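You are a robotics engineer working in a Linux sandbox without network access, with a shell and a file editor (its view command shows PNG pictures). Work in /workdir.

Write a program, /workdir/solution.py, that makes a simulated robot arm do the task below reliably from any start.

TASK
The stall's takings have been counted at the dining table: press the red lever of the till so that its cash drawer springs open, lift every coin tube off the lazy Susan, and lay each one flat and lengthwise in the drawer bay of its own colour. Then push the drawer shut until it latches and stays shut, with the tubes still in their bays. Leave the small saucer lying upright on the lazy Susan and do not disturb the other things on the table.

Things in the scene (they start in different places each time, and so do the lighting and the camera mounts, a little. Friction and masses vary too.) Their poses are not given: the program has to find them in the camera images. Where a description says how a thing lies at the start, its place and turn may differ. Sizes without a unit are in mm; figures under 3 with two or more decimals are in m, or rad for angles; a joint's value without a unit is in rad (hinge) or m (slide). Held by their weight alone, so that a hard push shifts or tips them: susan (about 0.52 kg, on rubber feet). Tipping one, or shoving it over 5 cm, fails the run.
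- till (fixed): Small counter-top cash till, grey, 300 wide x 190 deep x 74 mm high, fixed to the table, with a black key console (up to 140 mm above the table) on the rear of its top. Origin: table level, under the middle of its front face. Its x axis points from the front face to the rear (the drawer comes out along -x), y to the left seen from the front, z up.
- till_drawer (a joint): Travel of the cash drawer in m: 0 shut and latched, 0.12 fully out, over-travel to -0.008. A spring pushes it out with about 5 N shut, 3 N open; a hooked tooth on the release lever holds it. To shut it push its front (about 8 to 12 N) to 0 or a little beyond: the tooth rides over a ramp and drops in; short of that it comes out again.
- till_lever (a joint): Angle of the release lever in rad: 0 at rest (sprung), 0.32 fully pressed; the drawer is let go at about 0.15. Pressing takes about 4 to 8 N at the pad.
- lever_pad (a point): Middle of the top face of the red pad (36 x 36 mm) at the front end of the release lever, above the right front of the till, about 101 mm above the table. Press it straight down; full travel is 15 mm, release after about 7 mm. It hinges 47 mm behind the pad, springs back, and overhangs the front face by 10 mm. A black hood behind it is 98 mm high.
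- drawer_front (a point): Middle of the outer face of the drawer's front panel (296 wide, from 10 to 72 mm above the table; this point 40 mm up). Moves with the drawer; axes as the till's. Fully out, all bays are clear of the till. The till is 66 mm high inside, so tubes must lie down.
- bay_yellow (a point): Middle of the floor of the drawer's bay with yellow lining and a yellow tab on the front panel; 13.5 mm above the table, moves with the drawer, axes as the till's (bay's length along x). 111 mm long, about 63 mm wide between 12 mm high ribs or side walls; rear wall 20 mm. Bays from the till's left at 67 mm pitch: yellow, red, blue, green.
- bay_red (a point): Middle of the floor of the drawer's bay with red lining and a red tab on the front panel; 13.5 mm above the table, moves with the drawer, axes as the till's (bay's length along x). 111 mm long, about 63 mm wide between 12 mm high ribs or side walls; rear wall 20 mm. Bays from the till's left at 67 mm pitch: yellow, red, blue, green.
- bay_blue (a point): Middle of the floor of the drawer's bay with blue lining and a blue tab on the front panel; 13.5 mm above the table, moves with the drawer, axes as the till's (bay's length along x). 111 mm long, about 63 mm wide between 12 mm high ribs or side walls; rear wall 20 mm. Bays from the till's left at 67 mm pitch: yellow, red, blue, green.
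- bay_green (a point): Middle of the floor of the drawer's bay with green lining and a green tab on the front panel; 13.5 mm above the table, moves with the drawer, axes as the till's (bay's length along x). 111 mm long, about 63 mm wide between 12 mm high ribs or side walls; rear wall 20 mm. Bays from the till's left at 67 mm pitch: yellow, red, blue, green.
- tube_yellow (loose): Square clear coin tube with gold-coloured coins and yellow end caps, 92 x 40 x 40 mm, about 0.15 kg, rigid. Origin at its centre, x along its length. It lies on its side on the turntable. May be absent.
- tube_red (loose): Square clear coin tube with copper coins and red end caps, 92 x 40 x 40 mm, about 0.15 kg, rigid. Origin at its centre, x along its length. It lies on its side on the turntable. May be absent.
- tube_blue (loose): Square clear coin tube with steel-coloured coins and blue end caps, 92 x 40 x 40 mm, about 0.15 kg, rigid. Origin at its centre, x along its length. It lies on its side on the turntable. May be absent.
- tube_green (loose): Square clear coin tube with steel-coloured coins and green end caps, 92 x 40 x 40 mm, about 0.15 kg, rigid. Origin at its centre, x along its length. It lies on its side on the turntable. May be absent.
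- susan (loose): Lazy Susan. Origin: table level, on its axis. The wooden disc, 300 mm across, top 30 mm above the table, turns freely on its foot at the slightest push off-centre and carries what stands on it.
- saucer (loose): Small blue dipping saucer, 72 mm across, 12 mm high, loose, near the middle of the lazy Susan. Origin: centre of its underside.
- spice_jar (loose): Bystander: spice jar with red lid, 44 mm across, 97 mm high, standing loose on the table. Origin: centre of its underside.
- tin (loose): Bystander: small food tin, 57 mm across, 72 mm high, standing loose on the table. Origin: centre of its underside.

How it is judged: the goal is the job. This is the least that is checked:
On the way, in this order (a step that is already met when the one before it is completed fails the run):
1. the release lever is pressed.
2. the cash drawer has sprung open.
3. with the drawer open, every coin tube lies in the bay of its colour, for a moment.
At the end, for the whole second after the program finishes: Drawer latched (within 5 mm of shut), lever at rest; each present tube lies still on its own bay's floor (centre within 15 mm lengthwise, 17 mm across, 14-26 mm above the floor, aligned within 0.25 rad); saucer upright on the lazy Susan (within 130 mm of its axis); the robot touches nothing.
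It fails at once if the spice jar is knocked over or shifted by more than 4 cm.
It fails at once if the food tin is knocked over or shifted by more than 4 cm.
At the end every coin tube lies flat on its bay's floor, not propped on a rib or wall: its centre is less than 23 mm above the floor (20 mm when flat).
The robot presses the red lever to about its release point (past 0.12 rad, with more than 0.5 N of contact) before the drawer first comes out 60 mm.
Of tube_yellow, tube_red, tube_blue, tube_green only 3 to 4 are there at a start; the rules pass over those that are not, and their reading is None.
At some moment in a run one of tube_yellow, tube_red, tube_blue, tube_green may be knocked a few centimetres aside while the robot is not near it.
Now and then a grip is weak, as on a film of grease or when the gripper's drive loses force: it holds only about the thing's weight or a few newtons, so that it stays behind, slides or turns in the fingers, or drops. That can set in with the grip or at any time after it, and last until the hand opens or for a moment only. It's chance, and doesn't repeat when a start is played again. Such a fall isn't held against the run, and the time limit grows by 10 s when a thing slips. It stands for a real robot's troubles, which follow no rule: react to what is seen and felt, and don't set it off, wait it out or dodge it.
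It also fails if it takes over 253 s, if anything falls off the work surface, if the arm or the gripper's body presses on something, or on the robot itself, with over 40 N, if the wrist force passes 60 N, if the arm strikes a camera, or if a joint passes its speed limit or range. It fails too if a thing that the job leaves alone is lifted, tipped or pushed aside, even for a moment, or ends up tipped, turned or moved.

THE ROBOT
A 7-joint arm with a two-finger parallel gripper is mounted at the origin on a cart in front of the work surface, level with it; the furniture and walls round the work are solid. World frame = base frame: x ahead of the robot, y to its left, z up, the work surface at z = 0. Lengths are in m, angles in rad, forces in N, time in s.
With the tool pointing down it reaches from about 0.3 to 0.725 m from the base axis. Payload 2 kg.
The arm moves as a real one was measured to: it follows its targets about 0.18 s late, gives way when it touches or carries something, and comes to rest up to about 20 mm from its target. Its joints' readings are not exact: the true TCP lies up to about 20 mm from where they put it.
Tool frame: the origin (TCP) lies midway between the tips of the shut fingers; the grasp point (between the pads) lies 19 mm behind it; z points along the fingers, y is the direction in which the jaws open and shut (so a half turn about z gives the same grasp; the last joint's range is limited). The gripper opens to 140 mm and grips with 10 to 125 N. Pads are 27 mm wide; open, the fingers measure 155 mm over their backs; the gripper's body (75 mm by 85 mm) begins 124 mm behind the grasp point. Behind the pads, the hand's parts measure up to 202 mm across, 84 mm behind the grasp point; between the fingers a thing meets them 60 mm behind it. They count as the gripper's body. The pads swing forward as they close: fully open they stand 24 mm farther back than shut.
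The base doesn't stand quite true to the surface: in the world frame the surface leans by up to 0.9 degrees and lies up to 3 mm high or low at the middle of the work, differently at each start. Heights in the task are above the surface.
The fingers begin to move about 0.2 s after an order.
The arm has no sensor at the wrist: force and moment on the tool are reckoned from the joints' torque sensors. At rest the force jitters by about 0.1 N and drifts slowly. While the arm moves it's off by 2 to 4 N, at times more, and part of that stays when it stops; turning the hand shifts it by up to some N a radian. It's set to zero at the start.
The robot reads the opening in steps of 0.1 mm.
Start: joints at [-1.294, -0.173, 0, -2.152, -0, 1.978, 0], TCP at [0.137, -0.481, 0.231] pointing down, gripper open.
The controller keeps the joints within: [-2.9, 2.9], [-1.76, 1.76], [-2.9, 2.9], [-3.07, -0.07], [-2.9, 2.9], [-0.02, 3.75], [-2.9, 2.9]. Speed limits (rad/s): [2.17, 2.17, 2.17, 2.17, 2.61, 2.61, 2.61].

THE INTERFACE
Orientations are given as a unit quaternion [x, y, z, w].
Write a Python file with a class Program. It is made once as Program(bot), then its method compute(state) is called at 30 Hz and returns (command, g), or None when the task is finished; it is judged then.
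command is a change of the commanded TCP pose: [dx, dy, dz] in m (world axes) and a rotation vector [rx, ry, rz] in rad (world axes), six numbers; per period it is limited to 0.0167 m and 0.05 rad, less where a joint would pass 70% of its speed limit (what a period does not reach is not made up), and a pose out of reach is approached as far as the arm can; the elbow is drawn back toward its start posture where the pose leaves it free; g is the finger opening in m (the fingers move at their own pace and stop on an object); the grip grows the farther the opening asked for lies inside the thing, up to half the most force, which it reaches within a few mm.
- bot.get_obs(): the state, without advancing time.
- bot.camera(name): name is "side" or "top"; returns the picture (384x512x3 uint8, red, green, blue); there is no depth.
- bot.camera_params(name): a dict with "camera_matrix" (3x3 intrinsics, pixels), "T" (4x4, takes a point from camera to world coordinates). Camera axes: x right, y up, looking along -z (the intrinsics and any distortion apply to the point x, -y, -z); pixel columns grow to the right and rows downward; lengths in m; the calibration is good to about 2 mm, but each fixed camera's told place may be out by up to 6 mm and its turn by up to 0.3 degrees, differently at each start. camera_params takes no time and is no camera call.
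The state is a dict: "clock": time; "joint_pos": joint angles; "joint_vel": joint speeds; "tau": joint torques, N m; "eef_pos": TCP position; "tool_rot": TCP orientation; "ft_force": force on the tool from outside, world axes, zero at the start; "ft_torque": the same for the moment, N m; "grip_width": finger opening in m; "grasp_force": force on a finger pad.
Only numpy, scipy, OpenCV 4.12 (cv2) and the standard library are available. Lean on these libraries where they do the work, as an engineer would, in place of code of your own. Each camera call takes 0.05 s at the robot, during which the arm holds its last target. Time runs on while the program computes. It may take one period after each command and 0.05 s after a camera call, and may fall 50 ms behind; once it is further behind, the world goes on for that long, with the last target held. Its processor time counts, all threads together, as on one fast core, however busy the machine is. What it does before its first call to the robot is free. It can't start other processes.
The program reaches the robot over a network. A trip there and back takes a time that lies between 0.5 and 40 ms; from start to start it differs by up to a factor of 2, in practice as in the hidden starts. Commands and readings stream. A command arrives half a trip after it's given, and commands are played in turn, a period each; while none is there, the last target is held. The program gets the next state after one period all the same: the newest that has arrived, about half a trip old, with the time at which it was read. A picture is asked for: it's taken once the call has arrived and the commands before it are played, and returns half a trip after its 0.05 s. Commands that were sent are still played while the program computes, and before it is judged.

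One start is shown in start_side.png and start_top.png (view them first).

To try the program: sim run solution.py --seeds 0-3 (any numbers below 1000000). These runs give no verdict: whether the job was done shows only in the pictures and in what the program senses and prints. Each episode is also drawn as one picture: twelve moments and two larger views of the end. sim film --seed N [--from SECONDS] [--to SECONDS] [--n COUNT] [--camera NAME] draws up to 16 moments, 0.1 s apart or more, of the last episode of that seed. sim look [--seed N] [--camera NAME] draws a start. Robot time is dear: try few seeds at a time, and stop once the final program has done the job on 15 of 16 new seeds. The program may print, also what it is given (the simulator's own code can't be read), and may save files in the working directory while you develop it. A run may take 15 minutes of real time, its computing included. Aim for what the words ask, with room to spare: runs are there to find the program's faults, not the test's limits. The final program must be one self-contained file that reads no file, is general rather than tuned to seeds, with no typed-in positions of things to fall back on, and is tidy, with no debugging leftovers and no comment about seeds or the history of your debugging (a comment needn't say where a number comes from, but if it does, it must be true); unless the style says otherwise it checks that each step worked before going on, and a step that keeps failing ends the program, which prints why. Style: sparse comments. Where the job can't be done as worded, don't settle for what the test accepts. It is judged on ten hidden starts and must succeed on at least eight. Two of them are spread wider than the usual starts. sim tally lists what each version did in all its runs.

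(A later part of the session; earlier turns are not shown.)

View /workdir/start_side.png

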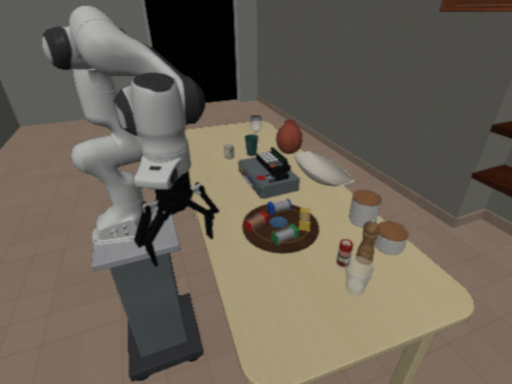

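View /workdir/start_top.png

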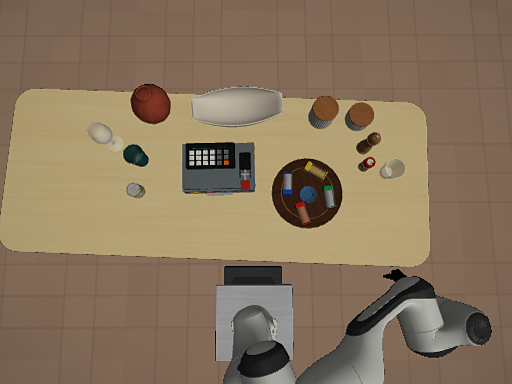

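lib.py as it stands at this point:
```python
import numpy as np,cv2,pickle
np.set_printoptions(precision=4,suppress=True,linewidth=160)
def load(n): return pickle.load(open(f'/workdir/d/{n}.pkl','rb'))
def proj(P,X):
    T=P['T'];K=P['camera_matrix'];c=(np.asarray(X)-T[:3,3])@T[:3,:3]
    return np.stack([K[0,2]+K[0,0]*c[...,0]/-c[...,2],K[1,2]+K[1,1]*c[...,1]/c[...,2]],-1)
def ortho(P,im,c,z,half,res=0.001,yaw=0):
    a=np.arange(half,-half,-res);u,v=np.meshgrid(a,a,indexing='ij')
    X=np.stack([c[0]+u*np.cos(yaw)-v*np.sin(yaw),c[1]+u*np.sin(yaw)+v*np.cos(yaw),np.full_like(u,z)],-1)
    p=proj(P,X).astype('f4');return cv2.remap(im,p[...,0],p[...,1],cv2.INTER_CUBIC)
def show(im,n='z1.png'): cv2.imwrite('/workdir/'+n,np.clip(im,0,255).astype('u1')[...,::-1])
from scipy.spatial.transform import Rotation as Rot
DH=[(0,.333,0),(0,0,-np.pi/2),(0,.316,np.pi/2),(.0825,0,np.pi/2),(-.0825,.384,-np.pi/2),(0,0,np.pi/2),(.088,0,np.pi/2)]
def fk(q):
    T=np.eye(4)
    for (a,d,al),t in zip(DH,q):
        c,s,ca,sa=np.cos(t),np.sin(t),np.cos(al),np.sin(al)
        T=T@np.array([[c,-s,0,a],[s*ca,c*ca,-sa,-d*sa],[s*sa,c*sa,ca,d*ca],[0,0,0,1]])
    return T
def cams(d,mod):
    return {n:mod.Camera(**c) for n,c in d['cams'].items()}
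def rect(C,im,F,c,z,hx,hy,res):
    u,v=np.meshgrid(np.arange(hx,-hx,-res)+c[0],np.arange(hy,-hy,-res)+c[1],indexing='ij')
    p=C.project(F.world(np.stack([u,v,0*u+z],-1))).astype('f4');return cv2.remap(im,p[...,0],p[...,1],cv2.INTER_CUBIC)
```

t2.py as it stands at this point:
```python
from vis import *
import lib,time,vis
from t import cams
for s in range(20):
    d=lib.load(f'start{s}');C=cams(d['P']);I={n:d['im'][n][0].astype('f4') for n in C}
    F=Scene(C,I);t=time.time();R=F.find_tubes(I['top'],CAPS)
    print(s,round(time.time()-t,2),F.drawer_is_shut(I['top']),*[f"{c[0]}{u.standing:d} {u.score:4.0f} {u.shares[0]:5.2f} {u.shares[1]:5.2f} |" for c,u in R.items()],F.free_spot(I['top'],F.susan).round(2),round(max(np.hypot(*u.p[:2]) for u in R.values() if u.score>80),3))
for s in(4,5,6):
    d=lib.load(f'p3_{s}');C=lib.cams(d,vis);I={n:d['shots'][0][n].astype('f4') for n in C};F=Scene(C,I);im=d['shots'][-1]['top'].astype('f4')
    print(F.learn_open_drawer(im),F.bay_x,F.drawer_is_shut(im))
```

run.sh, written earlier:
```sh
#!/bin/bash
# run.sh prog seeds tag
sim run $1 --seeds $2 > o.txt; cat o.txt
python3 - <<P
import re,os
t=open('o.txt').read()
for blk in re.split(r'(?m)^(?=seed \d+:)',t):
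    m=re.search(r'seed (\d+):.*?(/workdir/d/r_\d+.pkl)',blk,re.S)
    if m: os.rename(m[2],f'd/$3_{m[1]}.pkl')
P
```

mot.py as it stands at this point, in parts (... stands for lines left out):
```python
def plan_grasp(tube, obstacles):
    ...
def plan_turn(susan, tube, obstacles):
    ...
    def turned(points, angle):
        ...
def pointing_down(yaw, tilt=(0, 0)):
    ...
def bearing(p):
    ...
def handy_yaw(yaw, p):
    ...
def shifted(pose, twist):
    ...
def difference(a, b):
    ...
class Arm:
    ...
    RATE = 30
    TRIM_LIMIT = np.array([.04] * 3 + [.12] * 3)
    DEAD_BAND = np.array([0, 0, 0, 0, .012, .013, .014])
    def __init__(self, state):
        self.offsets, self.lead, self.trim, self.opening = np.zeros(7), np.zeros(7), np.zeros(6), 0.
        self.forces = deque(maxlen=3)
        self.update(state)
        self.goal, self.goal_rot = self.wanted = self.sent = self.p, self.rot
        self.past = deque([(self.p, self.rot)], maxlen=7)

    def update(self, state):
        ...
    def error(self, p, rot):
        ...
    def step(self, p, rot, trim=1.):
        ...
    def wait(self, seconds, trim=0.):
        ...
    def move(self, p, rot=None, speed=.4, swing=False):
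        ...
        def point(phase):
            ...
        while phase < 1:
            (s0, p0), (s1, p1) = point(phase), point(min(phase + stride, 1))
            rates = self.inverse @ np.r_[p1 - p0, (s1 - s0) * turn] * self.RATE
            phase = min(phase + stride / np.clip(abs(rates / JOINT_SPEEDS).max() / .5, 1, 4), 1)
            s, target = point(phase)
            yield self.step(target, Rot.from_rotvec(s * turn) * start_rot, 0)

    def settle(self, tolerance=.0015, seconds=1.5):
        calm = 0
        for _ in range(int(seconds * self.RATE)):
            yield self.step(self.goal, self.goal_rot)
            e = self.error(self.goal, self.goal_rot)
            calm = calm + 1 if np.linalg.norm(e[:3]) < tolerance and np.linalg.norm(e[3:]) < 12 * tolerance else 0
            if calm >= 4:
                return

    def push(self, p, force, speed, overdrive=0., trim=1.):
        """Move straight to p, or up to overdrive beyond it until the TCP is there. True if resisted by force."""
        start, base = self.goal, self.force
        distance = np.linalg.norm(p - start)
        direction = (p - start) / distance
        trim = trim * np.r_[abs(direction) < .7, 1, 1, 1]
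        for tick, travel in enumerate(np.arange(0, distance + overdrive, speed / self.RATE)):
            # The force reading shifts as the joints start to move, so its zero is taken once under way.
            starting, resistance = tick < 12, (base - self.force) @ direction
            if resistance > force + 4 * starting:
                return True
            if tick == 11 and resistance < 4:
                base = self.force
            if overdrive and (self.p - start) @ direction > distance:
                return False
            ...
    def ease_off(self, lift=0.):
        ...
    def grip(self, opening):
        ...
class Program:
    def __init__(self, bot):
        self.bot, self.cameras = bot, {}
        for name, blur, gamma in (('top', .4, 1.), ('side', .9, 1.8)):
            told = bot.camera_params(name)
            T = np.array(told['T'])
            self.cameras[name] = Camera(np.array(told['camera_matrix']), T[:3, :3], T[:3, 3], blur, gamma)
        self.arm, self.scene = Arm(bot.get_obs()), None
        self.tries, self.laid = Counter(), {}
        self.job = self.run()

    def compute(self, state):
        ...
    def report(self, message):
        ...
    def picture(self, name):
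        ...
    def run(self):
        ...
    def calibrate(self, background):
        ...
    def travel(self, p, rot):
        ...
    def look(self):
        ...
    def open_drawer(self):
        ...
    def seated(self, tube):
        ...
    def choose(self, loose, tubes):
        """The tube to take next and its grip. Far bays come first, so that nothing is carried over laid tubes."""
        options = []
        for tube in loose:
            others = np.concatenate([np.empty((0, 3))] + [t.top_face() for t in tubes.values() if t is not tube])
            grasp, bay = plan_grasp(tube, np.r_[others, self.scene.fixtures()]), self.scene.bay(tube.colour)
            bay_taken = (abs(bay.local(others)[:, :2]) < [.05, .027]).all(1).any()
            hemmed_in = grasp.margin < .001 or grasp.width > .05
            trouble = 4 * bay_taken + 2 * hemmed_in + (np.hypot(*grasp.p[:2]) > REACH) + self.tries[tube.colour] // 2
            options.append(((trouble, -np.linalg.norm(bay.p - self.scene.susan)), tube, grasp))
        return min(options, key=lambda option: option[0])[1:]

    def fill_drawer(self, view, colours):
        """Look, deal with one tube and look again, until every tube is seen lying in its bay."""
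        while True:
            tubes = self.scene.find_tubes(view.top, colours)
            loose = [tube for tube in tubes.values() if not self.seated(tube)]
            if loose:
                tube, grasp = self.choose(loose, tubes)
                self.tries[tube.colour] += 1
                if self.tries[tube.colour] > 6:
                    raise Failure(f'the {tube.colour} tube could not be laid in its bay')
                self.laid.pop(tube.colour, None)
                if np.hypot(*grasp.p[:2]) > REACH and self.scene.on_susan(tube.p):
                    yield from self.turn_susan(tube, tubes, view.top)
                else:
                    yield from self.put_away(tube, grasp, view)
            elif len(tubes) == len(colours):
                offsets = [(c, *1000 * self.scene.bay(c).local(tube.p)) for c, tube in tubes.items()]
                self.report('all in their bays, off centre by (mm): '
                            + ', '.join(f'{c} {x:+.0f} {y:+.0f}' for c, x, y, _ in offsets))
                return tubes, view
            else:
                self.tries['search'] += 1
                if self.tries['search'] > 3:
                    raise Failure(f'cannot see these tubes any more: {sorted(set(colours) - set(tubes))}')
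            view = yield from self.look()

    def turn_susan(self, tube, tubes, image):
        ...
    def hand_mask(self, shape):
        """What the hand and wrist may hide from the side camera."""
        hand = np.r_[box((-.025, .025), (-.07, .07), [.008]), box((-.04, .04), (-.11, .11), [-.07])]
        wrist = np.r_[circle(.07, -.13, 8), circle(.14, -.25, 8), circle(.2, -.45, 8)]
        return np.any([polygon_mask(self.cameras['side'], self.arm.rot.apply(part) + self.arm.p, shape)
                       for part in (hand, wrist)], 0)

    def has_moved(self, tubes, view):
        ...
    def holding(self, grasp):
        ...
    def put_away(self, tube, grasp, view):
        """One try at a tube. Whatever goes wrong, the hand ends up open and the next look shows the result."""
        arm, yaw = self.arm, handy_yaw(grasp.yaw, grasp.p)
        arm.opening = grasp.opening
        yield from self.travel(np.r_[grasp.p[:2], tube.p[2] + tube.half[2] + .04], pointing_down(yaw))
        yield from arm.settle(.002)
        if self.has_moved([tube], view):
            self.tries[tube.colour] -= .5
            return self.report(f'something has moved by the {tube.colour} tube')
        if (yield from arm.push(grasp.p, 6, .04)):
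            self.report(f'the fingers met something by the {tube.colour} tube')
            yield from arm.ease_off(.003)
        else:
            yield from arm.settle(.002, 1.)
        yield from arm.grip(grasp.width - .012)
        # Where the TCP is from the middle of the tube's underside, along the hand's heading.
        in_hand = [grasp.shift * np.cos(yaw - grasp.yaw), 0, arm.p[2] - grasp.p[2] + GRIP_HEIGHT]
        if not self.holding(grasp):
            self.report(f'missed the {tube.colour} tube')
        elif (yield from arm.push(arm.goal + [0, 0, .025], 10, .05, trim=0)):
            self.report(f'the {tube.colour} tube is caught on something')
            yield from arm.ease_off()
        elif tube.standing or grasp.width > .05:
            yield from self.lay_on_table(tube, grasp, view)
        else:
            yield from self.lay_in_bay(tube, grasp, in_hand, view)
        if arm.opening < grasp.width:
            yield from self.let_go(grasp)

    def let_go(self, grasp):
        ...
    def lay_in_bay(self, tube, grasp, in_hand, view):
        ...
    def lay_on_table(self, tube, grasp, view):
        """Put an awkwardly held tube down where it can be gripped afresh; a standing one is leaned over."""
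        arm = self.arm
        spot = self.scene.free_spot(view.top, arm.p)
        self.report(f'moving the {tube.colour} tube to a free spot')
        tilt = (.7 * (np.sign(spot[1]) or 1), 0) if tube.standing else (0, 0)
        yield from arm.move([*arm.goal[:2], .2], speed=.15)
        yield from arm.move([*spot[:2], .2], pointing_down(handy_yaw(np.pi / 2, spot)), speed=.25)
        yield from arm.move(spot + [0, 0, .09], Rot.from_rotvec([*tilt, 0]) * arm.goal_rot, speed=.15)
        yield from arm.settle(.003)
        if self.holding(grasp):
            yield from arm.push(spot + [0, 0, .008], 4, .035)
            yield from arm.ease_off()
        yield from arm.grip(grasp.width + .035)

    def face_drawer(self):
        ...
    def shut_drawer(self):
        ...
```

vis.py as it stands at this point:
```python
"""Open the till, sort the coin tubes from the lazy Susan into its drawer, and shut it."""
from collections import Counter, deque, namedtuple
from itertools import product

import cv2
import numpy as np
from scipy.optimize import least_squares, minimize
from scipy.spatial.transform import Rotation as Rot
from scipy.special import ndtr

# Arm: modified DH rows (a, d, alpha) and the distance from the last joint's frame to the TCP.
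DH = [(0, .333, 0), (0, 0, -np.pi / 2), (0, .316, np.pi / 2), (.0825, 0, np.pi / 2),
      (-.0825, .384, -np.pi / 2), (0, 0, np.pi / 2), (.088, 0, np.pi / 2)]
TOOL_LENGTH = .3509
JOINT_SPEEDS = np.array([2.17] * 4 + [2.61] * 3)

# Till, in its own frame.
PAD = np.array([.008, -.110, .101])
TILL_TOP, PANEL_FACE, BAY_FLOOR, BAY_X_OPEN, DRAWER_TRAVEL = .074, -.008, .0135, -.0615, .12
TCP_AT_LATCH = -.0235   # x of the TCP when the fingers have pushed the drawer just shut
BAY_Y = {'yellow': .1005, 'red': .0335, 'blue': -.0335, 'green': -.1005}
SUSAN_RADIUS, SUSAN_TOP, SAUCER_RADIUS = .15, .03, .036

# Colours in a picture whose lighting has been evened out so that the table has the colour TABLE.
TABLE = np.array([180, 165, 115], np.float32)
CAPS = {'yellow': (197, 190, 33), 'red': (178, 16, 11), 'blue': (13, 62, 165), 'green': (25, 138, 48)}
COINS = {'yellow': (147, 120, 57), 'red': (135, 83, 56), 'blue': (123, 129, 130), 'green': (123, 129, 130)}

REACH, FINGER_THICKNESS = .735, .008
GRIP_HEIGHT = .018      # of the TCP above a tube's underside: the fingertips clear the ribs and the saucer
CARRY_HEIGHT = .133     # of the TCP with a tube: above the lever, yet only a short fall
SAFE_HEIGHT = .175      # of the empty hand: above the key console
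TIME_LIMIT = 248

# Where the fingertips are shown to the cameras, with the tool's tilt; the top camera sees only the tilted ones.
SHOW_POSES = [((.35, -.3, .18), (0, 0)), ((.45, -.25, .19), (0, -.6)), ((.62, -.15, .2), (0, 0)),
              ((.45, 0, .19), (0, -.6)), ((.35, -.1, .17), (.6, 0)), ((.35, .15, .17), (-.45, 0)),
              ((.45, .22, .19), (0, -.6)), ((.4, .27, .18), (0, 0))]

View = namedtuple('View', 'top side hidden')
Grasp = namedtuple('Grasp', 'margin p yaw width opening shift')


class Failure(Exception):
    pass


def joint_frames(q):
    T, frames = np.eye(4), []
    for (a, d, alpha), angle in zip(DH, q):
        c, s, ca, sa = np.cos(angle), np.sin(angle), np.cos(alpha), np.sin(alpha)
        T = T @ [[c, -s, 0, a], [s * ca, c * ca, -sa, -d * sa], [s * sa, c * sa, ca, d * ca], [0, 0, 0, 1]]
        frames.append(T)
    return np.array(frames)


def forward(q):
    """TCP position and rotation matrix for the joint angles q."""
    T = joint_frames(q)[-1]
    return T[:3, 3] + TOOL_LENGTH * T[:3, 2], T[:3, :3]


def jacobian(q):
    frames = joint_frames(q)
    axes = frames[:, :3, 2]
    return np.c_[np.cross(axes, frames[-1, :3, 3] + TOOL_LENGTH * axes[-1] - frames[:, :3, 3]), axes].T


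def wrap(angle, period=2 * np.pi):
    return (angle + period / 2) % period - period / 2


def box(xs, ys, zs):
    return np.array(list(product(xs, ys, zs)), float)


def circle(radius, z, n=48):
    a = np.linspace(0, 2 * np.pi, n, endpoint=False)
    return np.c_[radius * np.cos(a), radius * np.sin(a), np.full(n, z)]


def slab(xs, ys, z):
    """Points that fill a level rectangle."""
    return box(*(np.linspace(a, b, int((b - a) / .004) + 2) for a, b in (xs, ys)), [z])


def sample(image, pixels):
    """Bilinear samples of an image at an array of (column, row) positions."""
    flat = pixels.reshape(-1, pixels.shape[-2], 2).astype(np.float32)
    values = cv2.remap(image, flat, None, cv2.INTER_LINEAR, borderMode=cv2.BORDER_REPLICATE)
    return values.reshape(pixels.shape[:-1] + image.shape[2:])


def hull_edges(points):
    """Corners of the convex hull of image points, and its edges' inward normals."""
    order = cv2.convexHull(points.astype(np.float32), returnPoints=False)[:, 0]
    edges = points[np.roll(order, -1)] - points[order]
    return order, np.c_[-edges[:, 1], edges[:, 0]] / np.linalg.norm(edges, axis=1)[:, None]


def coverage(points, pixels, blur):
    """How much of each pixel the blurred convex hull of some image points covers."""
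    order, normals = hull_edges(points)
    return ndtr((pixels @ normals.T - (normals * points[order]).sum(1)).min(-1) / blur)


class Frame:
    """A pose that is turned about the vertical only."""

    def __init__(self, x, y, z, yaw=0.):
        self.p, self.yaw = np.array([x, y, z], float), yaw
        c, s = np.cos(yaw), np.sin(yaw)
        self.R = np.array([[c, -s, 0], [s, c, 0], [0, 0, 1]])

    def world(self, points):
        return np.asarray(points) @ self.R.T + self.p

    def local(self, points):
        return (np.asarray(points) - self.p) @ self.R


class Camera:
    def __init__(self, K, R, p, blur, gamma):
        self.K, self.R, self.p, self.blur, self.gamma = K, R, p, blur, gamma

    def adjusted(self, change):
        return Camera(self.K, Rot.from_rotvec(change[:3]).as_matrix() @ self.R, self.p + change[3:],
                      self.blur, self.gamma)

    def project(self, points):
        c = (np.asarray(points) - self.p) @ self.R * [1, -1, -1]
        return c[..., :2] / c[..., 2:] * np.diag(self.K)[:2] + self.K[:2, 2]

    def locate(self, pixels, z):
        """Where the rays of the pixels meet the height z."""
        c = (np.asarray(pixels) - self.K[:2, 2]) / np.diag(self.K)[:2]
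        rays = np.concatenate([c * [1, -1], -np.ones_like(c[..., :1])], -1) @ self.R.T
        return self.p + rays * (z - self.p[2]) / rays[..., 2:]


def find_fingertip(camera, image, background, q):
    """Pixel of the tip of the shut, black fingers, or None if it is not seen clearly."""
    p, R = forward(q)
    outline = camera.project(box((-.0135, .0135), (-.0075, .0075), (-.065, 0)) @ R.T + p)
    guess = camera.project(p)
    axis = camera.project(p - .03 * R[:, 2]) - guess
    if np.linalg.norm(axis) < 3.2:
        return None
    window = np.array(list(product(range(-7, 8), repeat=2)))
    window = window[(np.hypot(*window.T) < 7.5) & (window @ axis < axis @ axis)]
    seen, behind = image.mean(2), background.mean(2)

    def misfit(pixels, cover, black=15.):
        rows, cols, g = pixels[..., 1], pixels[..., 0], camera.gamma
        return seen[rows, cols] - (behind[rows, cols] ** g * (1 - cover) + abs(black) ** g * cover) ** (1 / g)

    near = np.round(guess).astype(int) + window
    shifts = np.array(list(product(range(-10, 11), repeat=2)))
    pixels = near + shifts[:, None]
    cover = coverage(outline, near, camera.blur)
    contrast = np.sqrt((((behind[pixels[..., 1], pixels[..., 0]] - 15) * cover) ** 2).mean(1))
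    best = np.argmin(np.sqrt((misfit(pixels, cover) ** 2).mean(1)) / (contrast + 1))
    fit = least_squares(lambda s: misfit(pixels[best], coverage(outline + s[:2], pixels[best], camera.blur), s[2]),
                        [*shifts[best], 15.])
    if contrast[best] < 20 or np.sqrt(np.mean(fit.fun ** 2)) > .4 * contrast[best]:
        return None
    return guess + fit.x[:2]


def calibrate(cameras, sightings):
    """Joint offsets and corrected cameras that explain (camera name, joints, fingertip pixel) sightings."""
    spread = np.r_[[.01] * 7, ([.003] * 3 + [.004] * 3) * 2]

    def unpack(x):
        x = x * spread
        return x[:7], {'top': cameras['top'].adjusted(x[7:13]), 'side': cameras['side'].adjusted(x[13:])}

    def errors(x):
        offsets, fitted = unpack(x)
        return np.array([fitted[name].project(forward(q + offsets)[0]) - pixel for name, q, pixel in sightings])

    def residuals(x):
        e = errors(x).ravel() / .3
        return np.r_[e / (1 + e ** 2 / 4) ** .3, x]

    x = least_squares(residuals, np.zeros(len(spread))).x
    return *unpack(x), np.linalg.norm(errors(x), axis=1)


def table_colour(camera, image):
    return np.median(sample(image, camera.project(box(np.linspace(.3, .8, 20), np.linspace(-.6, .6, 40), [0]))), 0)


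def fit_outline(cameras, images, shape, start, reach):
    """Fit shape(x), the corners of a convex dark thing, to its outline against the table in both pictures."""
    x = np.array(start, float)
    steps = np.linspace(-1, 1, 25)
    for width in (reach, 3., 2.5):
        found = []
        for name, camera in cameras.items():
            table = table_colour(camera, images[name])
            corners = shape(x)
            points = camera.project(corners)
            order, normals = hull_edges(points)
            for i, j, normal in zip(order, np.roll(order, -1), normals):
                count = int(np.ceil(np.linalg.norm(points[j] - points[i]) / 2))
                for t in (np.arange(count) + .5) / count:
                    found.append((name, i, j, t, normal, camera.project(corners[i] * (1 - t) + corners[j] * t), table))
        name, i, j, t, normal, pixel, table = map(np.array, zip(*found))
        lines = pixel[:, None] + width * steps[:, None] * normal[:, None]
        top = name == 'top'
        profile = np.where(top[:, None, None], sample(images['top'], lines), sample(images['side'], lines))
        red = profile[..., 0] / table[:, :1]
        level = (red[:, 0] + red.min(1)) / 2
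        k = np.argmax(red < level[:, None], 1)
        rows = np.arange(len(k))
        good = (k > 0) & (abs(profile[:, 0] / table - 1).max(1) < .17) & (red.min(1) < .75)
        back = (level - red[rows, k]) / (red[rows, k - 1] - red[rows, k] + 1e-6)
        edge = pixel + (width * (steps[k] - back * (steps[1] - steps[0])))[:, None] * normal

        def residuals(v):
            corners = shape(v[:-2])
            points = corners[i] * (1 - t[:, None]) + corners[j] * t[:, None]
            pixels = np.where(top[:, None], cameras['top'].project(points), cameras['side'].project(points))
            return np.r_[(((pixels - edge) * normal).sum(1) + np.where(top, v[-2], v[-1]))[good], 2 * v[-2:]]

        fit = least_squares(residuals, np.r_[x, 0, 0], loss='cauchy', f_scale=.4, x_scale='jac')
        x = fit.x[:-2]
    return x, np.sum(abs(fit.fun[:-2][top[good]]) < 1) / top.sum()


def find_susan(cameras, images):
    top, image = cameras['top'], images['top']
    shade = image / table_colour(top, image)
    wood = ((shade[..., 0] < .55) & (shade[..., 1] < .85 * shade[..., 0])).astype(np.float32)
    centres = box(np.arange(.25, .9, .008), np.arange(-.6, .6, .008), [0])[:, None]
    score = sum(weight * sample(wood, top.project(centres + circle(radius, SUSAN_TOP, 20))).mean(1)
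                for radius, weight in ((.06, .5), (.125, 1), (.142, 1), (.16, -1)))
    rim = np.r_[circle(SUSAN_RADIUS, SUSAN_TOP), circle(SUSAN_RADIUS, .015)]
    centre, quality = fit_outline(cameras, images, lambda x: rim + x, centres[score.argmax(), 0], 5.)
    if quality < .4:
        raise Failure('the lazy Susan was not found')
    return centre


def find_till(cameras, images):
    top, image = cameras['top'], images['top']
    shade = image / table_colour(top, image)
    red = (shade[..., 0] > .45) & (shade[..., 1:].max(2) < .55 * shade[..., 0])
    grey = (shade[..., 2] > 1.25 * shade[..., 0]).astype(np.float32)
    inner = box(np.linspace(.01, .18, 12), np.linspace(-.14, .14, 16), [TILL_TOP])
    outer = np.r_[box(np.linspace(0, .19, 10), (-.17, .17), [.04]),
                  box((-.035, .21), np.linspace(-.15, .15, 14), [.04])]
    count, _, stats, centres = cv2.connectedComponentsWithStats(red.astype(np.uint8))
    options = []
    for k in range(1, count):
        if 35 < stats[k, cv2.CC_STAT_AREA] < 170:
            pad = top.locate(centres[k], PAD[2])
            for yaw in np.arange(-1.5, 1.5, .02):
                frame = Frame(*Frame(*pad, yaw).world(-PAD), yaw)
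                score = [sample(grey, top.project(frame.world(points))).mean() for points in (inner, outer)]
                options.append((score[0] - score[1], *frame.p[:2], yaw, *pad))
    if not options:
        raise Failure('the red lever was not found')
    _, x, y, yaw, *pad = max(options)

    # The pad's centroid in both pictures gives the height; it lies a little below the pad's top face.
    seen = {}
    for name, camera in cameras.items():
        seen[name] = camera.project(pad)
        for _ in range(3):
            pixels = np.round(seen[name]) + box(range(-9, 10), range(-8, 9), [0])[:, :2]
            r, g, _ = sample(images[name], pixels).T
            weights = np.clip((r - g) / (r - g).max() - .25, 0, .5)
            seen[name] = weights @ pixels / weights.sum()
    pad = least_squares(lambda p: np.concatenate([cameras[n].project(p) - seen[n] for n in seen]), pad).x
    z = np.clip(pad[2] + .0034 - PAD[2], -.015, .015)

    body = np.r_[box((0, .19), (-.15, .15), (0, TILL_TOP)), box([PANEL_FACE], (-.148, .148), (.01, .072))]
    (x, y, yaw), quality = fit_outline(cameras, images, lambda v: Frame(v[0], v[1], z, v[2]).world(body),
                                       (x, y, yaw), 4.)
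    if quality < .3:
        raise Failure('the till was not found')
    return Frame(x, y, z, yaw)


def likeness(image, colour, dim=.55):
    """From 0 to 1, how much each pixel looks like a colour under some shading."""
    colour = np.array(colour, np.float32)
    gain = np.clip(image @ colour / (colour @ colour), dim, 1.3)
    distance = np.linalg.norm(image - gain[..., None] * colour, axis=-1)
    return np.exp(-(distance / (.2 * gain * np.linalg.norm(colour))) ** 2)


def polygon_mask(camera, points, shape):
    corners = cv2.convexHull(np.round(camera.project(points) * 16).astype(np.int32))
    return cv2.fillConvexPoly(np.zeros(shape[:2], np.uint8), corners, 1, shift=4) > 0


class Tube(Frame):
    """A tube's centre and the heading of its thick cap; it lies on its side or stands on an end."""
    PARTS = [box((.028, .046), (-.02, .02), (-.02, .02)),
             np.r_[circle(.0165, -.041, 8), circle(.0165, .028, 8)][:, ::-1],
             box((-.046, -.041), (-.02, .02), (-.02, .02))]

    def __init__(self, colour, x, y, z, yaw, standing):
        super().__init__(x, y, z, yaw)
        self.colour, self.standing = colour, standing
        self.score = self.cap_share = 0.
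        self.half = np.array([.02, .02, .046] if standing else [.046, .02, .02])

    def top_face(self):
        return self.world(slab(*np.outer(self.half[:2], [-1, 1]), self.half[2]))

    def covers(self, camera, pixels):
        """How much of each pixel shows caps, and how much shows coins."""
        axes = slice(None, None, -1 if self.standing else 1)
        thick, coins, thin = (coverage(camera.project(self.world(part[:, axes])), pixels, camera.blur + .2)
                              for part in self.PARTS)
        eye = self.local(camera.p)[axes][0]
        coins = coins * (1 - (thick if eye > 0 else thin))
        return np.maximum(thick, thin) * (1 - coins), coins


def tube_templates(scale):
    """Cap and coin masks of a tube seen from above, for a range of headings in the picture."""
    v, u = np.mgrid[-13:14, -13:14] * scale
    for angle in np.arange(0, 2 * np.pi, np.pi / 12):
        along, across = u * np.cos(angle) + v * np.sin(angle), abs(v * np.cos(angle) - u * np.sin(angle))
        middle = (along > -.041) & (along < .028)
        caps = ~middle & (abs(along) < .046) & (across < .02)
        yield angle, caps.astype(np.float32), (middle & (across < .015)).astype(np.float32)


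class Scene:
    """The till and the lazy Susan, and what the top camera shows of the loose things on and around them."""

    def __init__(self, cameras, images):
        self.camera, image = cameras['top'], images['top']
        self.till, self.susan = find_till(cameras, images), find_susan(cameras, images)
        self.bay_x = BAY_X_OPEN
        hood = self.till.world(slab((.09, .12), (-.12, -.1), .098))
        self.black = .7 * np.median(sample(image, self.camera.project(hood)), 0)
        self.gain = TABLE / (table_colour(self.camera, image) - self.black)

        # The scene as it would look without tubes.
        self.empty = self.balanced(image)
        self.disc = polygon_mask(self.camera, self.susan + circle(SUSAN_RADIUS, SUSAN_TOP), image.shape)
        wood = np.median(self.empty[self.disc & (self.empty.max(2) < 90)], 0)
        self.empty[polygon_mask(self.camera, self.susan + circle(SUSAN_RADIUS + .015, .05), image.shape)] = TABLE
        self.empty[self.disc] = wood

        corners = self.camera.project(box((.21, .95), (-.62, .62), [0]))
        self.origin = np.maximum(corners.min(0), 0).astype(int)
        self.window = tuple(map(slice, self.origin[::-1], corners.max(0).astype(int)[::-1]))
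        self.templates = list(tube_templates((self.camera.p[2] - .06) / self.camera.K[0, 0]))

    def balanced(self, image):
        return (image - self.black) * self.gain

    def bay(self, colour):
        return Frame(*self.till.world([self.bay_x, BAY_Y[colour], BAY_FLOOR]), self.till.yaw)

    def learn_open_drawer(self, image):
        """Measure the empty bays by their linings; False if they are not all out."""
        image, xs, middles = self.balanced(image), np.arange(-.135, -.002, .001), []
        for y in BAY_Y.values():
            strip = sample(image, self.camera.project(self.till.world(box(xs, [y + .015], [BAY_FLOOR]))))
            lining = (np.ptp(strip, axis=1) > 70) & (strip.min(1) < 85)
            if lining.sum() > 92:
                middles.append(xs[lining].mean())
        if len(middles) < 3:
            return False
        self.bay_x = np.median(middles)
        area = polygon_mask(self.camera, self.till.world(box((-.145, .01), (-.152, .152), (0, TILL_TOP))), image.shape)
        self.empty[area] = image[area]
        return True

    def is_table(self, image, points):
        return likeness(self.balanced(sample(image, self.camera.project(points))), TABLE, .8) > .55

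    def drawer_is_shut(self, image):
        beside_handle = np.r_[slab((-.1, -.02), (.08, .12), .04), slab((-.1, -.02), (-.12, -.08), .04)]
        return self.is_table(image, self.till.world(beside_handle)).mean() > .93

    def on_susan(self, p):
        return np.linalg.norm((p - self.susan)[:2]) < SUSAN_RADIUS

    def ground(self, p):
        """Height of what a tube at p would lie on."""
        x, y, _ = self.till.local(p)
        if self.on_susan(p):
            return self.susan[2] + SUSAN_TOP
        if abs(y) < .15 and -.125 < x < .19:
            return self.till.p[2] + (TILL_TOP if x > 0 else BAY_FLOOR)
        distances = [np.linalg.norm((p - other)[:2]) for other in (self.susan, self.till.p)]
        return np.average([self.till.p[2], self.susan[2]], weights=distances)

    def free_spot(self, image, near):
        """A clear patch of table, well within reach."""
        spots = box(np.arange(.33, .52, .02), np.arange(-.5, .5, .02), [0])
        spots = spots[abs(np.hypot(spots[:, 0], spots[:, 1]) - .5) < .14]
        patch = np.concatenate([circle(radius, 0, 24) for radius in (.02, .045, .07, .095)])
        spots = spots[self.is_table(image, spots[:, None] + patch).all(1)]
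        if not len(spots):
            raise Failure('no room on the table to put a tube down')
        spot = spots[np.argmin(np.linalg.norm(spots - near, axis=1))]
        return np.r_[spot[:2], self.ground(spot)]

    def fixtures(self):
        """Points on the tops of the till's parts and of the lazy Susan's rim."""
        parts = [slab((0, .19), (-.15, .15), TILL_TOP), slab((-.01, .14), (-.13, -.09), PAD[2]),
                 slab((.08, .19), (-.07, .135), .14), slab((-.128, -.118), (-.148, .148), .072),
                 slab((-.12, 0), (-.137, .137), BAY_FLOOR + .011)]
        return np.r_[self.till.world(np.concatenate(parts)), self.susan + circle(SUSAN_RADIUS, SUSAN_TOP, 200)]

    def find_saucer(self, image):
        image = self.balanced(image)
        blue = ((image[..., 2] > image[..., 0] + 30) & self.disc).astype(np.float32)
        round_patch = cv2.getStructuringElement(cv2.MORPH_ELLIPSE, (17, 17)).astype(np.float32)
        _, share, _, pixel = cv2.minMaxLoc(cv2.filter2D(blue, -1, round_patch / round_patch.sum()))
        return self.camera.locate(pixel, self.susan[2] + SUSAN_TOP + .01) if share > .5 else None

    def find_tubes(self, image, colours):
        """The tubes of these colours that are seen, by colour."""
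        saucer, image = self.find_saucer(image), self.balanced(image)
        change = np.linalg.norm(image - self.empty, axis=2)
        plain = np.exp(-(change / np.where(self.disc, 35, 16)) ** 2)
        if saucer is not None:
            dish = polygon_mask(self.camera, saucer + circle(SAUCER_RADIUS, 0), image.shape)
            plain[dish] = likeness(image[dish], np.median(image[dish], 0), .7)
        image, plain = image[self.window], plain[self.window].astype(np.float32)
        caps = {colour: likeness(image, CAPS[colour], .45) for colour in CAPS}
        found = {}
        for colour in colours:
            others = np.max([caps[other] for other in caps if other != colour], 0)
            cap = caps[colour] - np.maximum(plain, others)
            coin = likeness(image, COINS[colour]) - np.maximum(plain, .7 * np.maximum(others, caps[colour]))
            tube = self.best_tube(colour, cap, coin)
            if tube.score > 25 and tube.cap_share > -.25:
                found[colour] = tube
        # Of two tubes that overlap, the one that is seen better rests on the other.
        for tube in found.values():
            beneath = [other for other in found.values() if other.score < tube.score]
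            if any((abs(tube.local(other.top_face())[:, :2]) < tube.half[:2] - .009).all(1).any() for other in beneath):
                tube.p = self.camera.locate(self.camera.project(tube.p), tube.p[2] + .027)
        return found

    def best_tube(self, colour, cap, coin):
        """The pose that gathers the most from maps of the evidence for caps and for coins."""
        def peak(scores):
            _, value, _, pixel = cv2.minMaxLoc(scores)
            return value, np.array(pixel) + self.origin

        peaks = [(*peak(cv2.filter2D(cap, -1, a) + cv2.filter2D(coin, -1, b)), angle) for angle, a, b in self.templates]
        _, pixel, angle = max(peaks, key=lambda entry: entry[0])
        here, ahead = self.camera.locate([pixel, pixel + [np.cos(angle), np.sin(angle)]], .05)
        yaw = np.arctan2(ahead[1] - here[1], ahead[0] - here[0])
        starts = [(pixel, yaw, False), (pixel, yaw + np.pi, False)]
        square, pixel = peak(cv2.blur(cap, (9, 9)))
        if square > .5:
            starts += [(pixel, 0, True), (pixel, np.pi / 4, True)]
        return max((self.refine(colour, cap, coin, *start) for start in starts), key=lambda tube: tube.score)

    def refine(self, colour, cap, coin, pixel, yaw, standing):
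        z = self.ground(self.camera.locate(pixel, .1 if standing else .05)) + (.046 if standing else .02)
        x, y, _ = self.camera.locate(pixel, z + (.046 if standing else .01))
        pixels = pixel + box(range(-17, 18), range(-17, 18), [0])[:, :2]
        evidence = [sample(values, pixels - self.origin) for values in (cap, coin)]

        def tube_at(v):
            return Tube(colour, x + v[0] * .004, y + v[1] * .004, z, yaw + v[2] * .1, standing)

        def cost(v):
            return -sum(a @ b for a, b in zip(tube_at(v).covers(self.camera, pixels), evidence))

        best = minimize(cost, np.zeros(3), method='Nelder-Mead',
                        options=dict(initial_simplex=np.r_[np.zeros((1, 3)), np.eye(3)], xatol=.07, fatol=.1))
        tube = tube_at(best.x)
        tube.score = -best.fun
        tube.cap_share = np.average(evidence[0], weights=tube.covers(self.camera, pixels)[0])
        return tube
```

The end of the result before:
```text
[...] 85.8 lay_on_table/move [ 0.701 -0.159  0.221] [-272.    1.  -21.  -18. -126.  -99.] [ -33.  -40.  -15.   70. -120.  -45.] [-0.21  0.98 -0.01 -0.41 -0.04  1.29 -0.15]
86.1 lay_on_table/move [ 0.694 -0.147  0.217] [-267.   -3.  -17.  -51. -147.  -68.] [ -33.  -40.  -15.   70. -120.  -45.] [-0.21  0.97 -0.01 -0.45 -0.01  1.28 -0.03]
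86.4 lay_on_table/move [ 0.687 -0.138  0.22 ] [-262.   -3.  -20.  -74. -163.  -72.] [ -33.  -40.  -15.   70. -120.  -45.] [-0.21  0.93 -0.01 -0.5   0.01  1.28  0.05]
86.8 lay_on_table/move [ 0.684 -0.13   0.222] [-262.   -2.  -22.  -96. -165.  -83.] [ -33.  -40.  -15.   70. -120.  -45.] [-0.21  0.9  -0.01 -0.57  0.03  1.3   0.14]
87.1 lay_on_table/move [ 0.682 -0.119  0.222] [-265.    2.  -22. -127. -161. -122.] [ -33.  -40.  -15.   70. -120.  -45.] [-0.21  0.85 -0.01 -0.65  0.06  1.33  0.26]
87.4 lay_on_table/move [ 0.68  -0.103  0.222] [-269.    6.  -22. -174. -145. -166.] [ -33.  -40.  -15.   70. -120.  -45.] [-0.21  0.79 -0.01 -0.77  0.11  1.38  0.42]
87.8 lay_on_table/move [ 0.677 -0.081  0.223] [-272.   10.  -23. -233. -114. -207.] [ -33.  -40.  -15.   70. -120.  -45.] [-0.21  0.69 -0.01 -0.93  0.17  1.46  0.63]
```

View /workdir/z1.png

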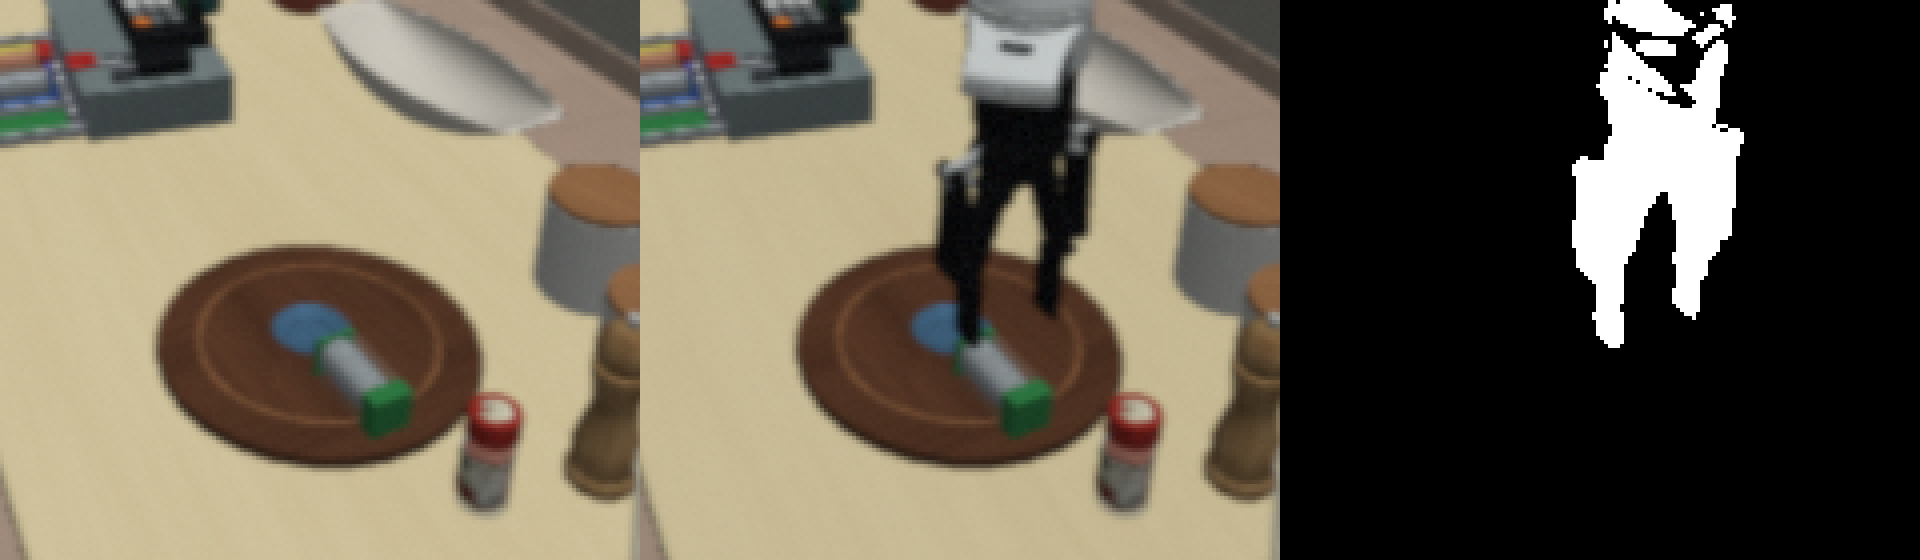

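```bash
cd /workdir; python3 - <<'E'
t=open('mot.py').read()
def R(a,b):
    global t
    assert a in t,a
    t=t.replace(a,b)
R("box((-.04, .04), (-.11, .11), [-.07])]","box((-.04, .04), (-.11, .11), (-.07, -.15))]")
R("""        if self.has_moved([tube], view):
            self.tries[tube.colour] -= .5
            return""","""        # An alarm that the fresh look did not bear out is not heeded twice.
        unchanged = np.linalg.norm(tube.p - self.last_alarm) < .002
        if not unchanged and self.has_moved([tube], view):
            self.last_alarm = tube.p
            self.tries[tube.colour] -= 1
            return""")
R("self.tries, self.laid = Counter(), {}","self.tries, self.laid, self.last_alarm = Counter(), {}, np.zeros(3)")
R("""        arm.opening = grasp.opening
        yield from self.travel(np.r_[grasp.p[:2], tube.p[2] + tube.half[2] + .04], pointing_down(yaw))
""","""        # Beyond the upright tool's reach the wrist leans back toward the base.
        distance = np.hypot(*grasp.p[:2])
        lean = np.arcsin((distance - REACH + .01) / TOOL_LENGTH) if REACH < distance < REACH + .17 else 0
        if distance > REACH and not lean:
            raise Failure(f'the {tube.colour} tube is out of reach')
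        arm.opening = grasp.opening
        yield from self.travel(np.r_[grasp.p[:2], tube.p[2] + tube.half[2] + .04],
                               pointing_down(yaw, lean / distance * grasp.p[1::-1] * [1, -1]))
""")
R("elif tube.standing or grasp.width > .05:","elif tube.standing or grasp.width > .05 or lean:")
R("""        tilt = (.7 * (np.sign(spot[1]) or 1), 0) if tube.standing else (0, 0)
        yield from arm.move([*arm.goal[:2], .2], speed=.15)
        yield from arm.move([*spot[:2], .2], pointing_down(handy_yaw(np.pi / 2, spot)), speed=.25)
        yield from arm.move(spot + [0, 0, .09], Rot.from_rotvec([*tilt, 0]) * arm.goal_rot, speed=.15)
""","""        if tube.standing:
            carried = pointing_down(handy_yaw(np.pi / 2, spot))
            lowered = Rot.from_euler('x', np.copysign(.7, spot[1])) * carried
        else:
            carried = lowered = Rot.from_euler('z', bearing(spot) - bearing(arm.goal)) * arm.goal_rot
        yield from arm.move([*arm.goal[:2], .2], speed=.15)
        yield from arm.move([*spot[:2], .2], carried, speed=.25)
        yield from arm.move(spot + [0, 0, .09], lowered, speed=.15)
""")
R("""                if np.hypot(*grasp.p[:2]) > REACH and self.scene.on_susan(tube.p):
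""","""                if np.hypot(*grasp.p[:2]) > REACH and self.scene.on_susan(tube.p) and self.tries[tube.colour] < 3:
""")
R("np.r_[others, self.scene.fixtures()]","np.r_[others, self.scene.obstacles()]")
a=t.index("    def settle(");b=t.index("    def push(")
t=t[:a]+'''    def settle(self, tolerance=.0015, seconds=1.5):
        for _ in range(3):
            calm = 0
            for _ in range(int(seconds * self.RATE)):
                yield self.step(self.goal, self.goal_rot)
                e = self.error(self.goal, self.goal_rot)
                miss = max(np.linalg.norm(e[:3]), np.linalg.norm(e[3:]) / 12)
                calm = calm + 1 if miss < tolerance else 0
                if calm >= 4:
                    return
            if miss < .012:
                return
            # The controller has dropped part of the commands: start afresh from where the arm is.
            goal = self.goal, self.goal_rot
            self.anchor()
            yield from self.move(*goal, speed=.15)
        raise Failure('the arm does not reach its goal')

'''+t[b:]
R("""        self.offsets, self.lead, self.trim, self.opening = np.zeros(7), np.zeros(7), np.zeros(6), 0.
        self.forces = deque(maxlen=3)
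        self.update(state)
""","""        self.offsets, self.opening, self.forces = np.zeros(7), 0., deque(maxlen=3)
        self.update(state)
        self.anchor()

    def anchor(self):
        self.lead, self.trim = np.zeros(7), np.zeros(6)
""")
open('mot.py','w').write(t)
t=open('vis.py').read()
R("REACH, FINGER_THICKNESS = .735","REACH, FINGER_THICKNESS = .725")
R("spots[:, 1]) - .5) < .14]","spots[:, 1]) - .53) < .11]")
R("box(np.arange(.33, .52, .02)","box(np.arange(.33, .56, .02)")
R('''    def fixtures(self):
        """Points on the tops of the till's parts and of the lazy Susan's rim."""
''','''    def obstacles(self):
        """Points on the tops of the till's parts, of the lazy Susan's rim and of the other things on the table."""
''')
R("self.susan + circle(SUSAN_RADIUS, SUSAN_TOP, 200)]","self.susan + circle(SUSAN_RADIUS, SUSAN_TOP, 200),\n                     self.clutter]")
R("""        corners = self.camera.project(box((.21, .95)""","""        rows, cols = np.nonzero((likeness(self.empty, TABLE, .8) < .8) & ~self.disc)
        points = self.camera.locate(np.c_[cols, rows], .06)
        x, y, _ = self.till.local(points).T
        self.clutter = points[(points[:, 0] > .3) & (abs(points[:, 1]) < .65) & (points[:, 0] < 1)
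                              & ((abs(y) > .185) | (abs(x - .09) > .15))]

        corners = self.camera.project(box((.21, .95)""")
open('vis.py','w').write(t)
E
cat > t2.py <<'E'
from vis import *
import lib
def cams(P): return {n:Camera(P[n]['camera_matrix'],P[n]['T'][:3,:3],P[n]['T'][:3,3],*a) for n,a in(('top',(.4,1.)),('side',(.9,1.8)))}
o=[]
for s in range(20):
    d=lib.load(f'start{s}');C=cams(d['P']);I={n:d['im'][n][0].astype('f4') for n in C}
    F=Scene(C,I);im=I['top'].copy();p=C['top'].project(F.clutter).round().astype(int);im[p[:,1],p[:,0]]=(255,0,255)
    for near in (F.susan,F.till.p): cv2.circle(im,tuple(C['top'].project(F.free_spot(I['top'],near)).astype(int)),6,(0,0,255),-1)
    o.append(im[60:280,70:440])
lib.show(np.vstack([np.hstack(o[i:i+5]) for i in range(0,20,5)]))
E
python3 t2.py; cat vis.py mot.py hook.py > dev.py; ./run.sh dev.py 104 c;  ./run.sh dev.py 106 c
```

View /workdir/z1.png

```text
seed 104: ran (100.73 s, 2.85 s of it while the program computed)
  peaks (forces smoothed over 0.04 s; joint_speed as a share of its limit): {'wrist_N': 19.66, 'joint_speed': 0.65}
  printed:
          r [ 116.6 -629.1] -0.80 s142 c0.36| b [ 254.1 -511.2] -0.37 s144 c0.38| g [ 210.6 -582.6] -1.36 s143 c0.26|
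     13.9 s: tubes to put away: red, blue, green
          r [ 117.4 -629.1] -0.80 s142 c0.37| b [ 254.4 -511.3] -0.37 s145 c0.38| g [ 211.3 -582.5] -1.36 s144 c0.27|
     38.0 s: the red tube touched down -1 mm from the height expected
          r [ 5.7 -3.6] 0.03 s124 c0.27| b [ 253.8 -510.7] -0.35 s146 c0.38| g [ 211.9 -582.5] -1.34 s142 c0.25|
     58.1 s: the blue tube touched down -1 mm from the height expected
          r [ 5.7 -3.6] 0.03 s125 c0.27| b [-1.6  0.6] -0.00 s128 c0.26| g [ 211.  -582.8] -1.36 s146 c0.29|
     78.7 s: the green tube touched down -1 mm from the height expected
          r [ 5.6 -3.7] 0.03 s125 c0.28| b [-1.7  0.7] 0.00 s128 c0.26| g [-0.5  1.4] 0.01 s133 c0.25|
     83.9 s: all in their bays, off centre by (mm): red +6 -4, blue -2 +1, green -1 +1
     93.4 s: pushed the drawer to +10 mm past its latch
    Done: the tubes were seen in their bays and the drawer is shut.
    /workdir/d/r_1799218051188993.pkl
seed 104 drawn, picture: /workdir/pics/film_57_104.png
1 run
seed 106: ran (122.58 s, 3.48 s of it while the program computed)
  peaks (forces smoothed over 0.04 s; joint_speed as a share of its limit): {'wrist_N': 18.81, 'joint_speed': 0.62}
  printed:
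          y [201.3 371.5] -0.96 s127 c0.56| b [208.3 368.1] 1.01 s146 c0.43| g [ 49.1 526.2] 1.14 s149 c0.39|
     13.9 s: tubes to put away: yellow, blue, green
          y [201.3 371.5] -0.96 s127 c0.57| b [208.2 368.1] 1.02 s147 c0.43| g [ 49.1 526.3] 1.14 s150 c0.39|
     40.5 s: the green tube touched down +1 mm from the height expected
          y [319.8 416.1] -0.80 s123 c0.59| b [151.9 345.3] 0.35 s148 c0.43| g [0.2 0.3] -0.01 s143 c0.29|
     60.6 s: the blue tube touched down -1 mm from the height expected
          y [319.9 416.2] -0.80 s123 c0.59| b [-0.8 -0.3] -0.02 s136 c0.28| g [0.4 0.3] -0.00 s143 c0.30|
     73.8 s: moving the yellow tube to a free spot
          y [ 65.6 551. ] -0.42 s127 c0.57| b [-0.8 -0.4] -0.02 s136 c0.28| g [0.4 0.4] 0.00 s143 c0.30|
    100.5 s: the yellow tube touched down -3 mm from the height expected
          y [-4.  -0.3] 0.01 s123 c0.47| b [-0.9 -0.6] -0.01 s136 c0.28| g [0.4 0.4] 0.00 s143 c0.30|
    105.5 s: all in their bays, off centre by (mm): yellow -4 -0, blue -1 -1, green +0 +0
    115.3 s: pushed the drawer to +9 mm past its latch
    Done: the tubes were seen in their bays and the drawer is shut.
    /workdir/d/r_1799218157542970.pkl
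seed 106 drawn, picture: /workdir/pics/film_58_106.png
1 run
```

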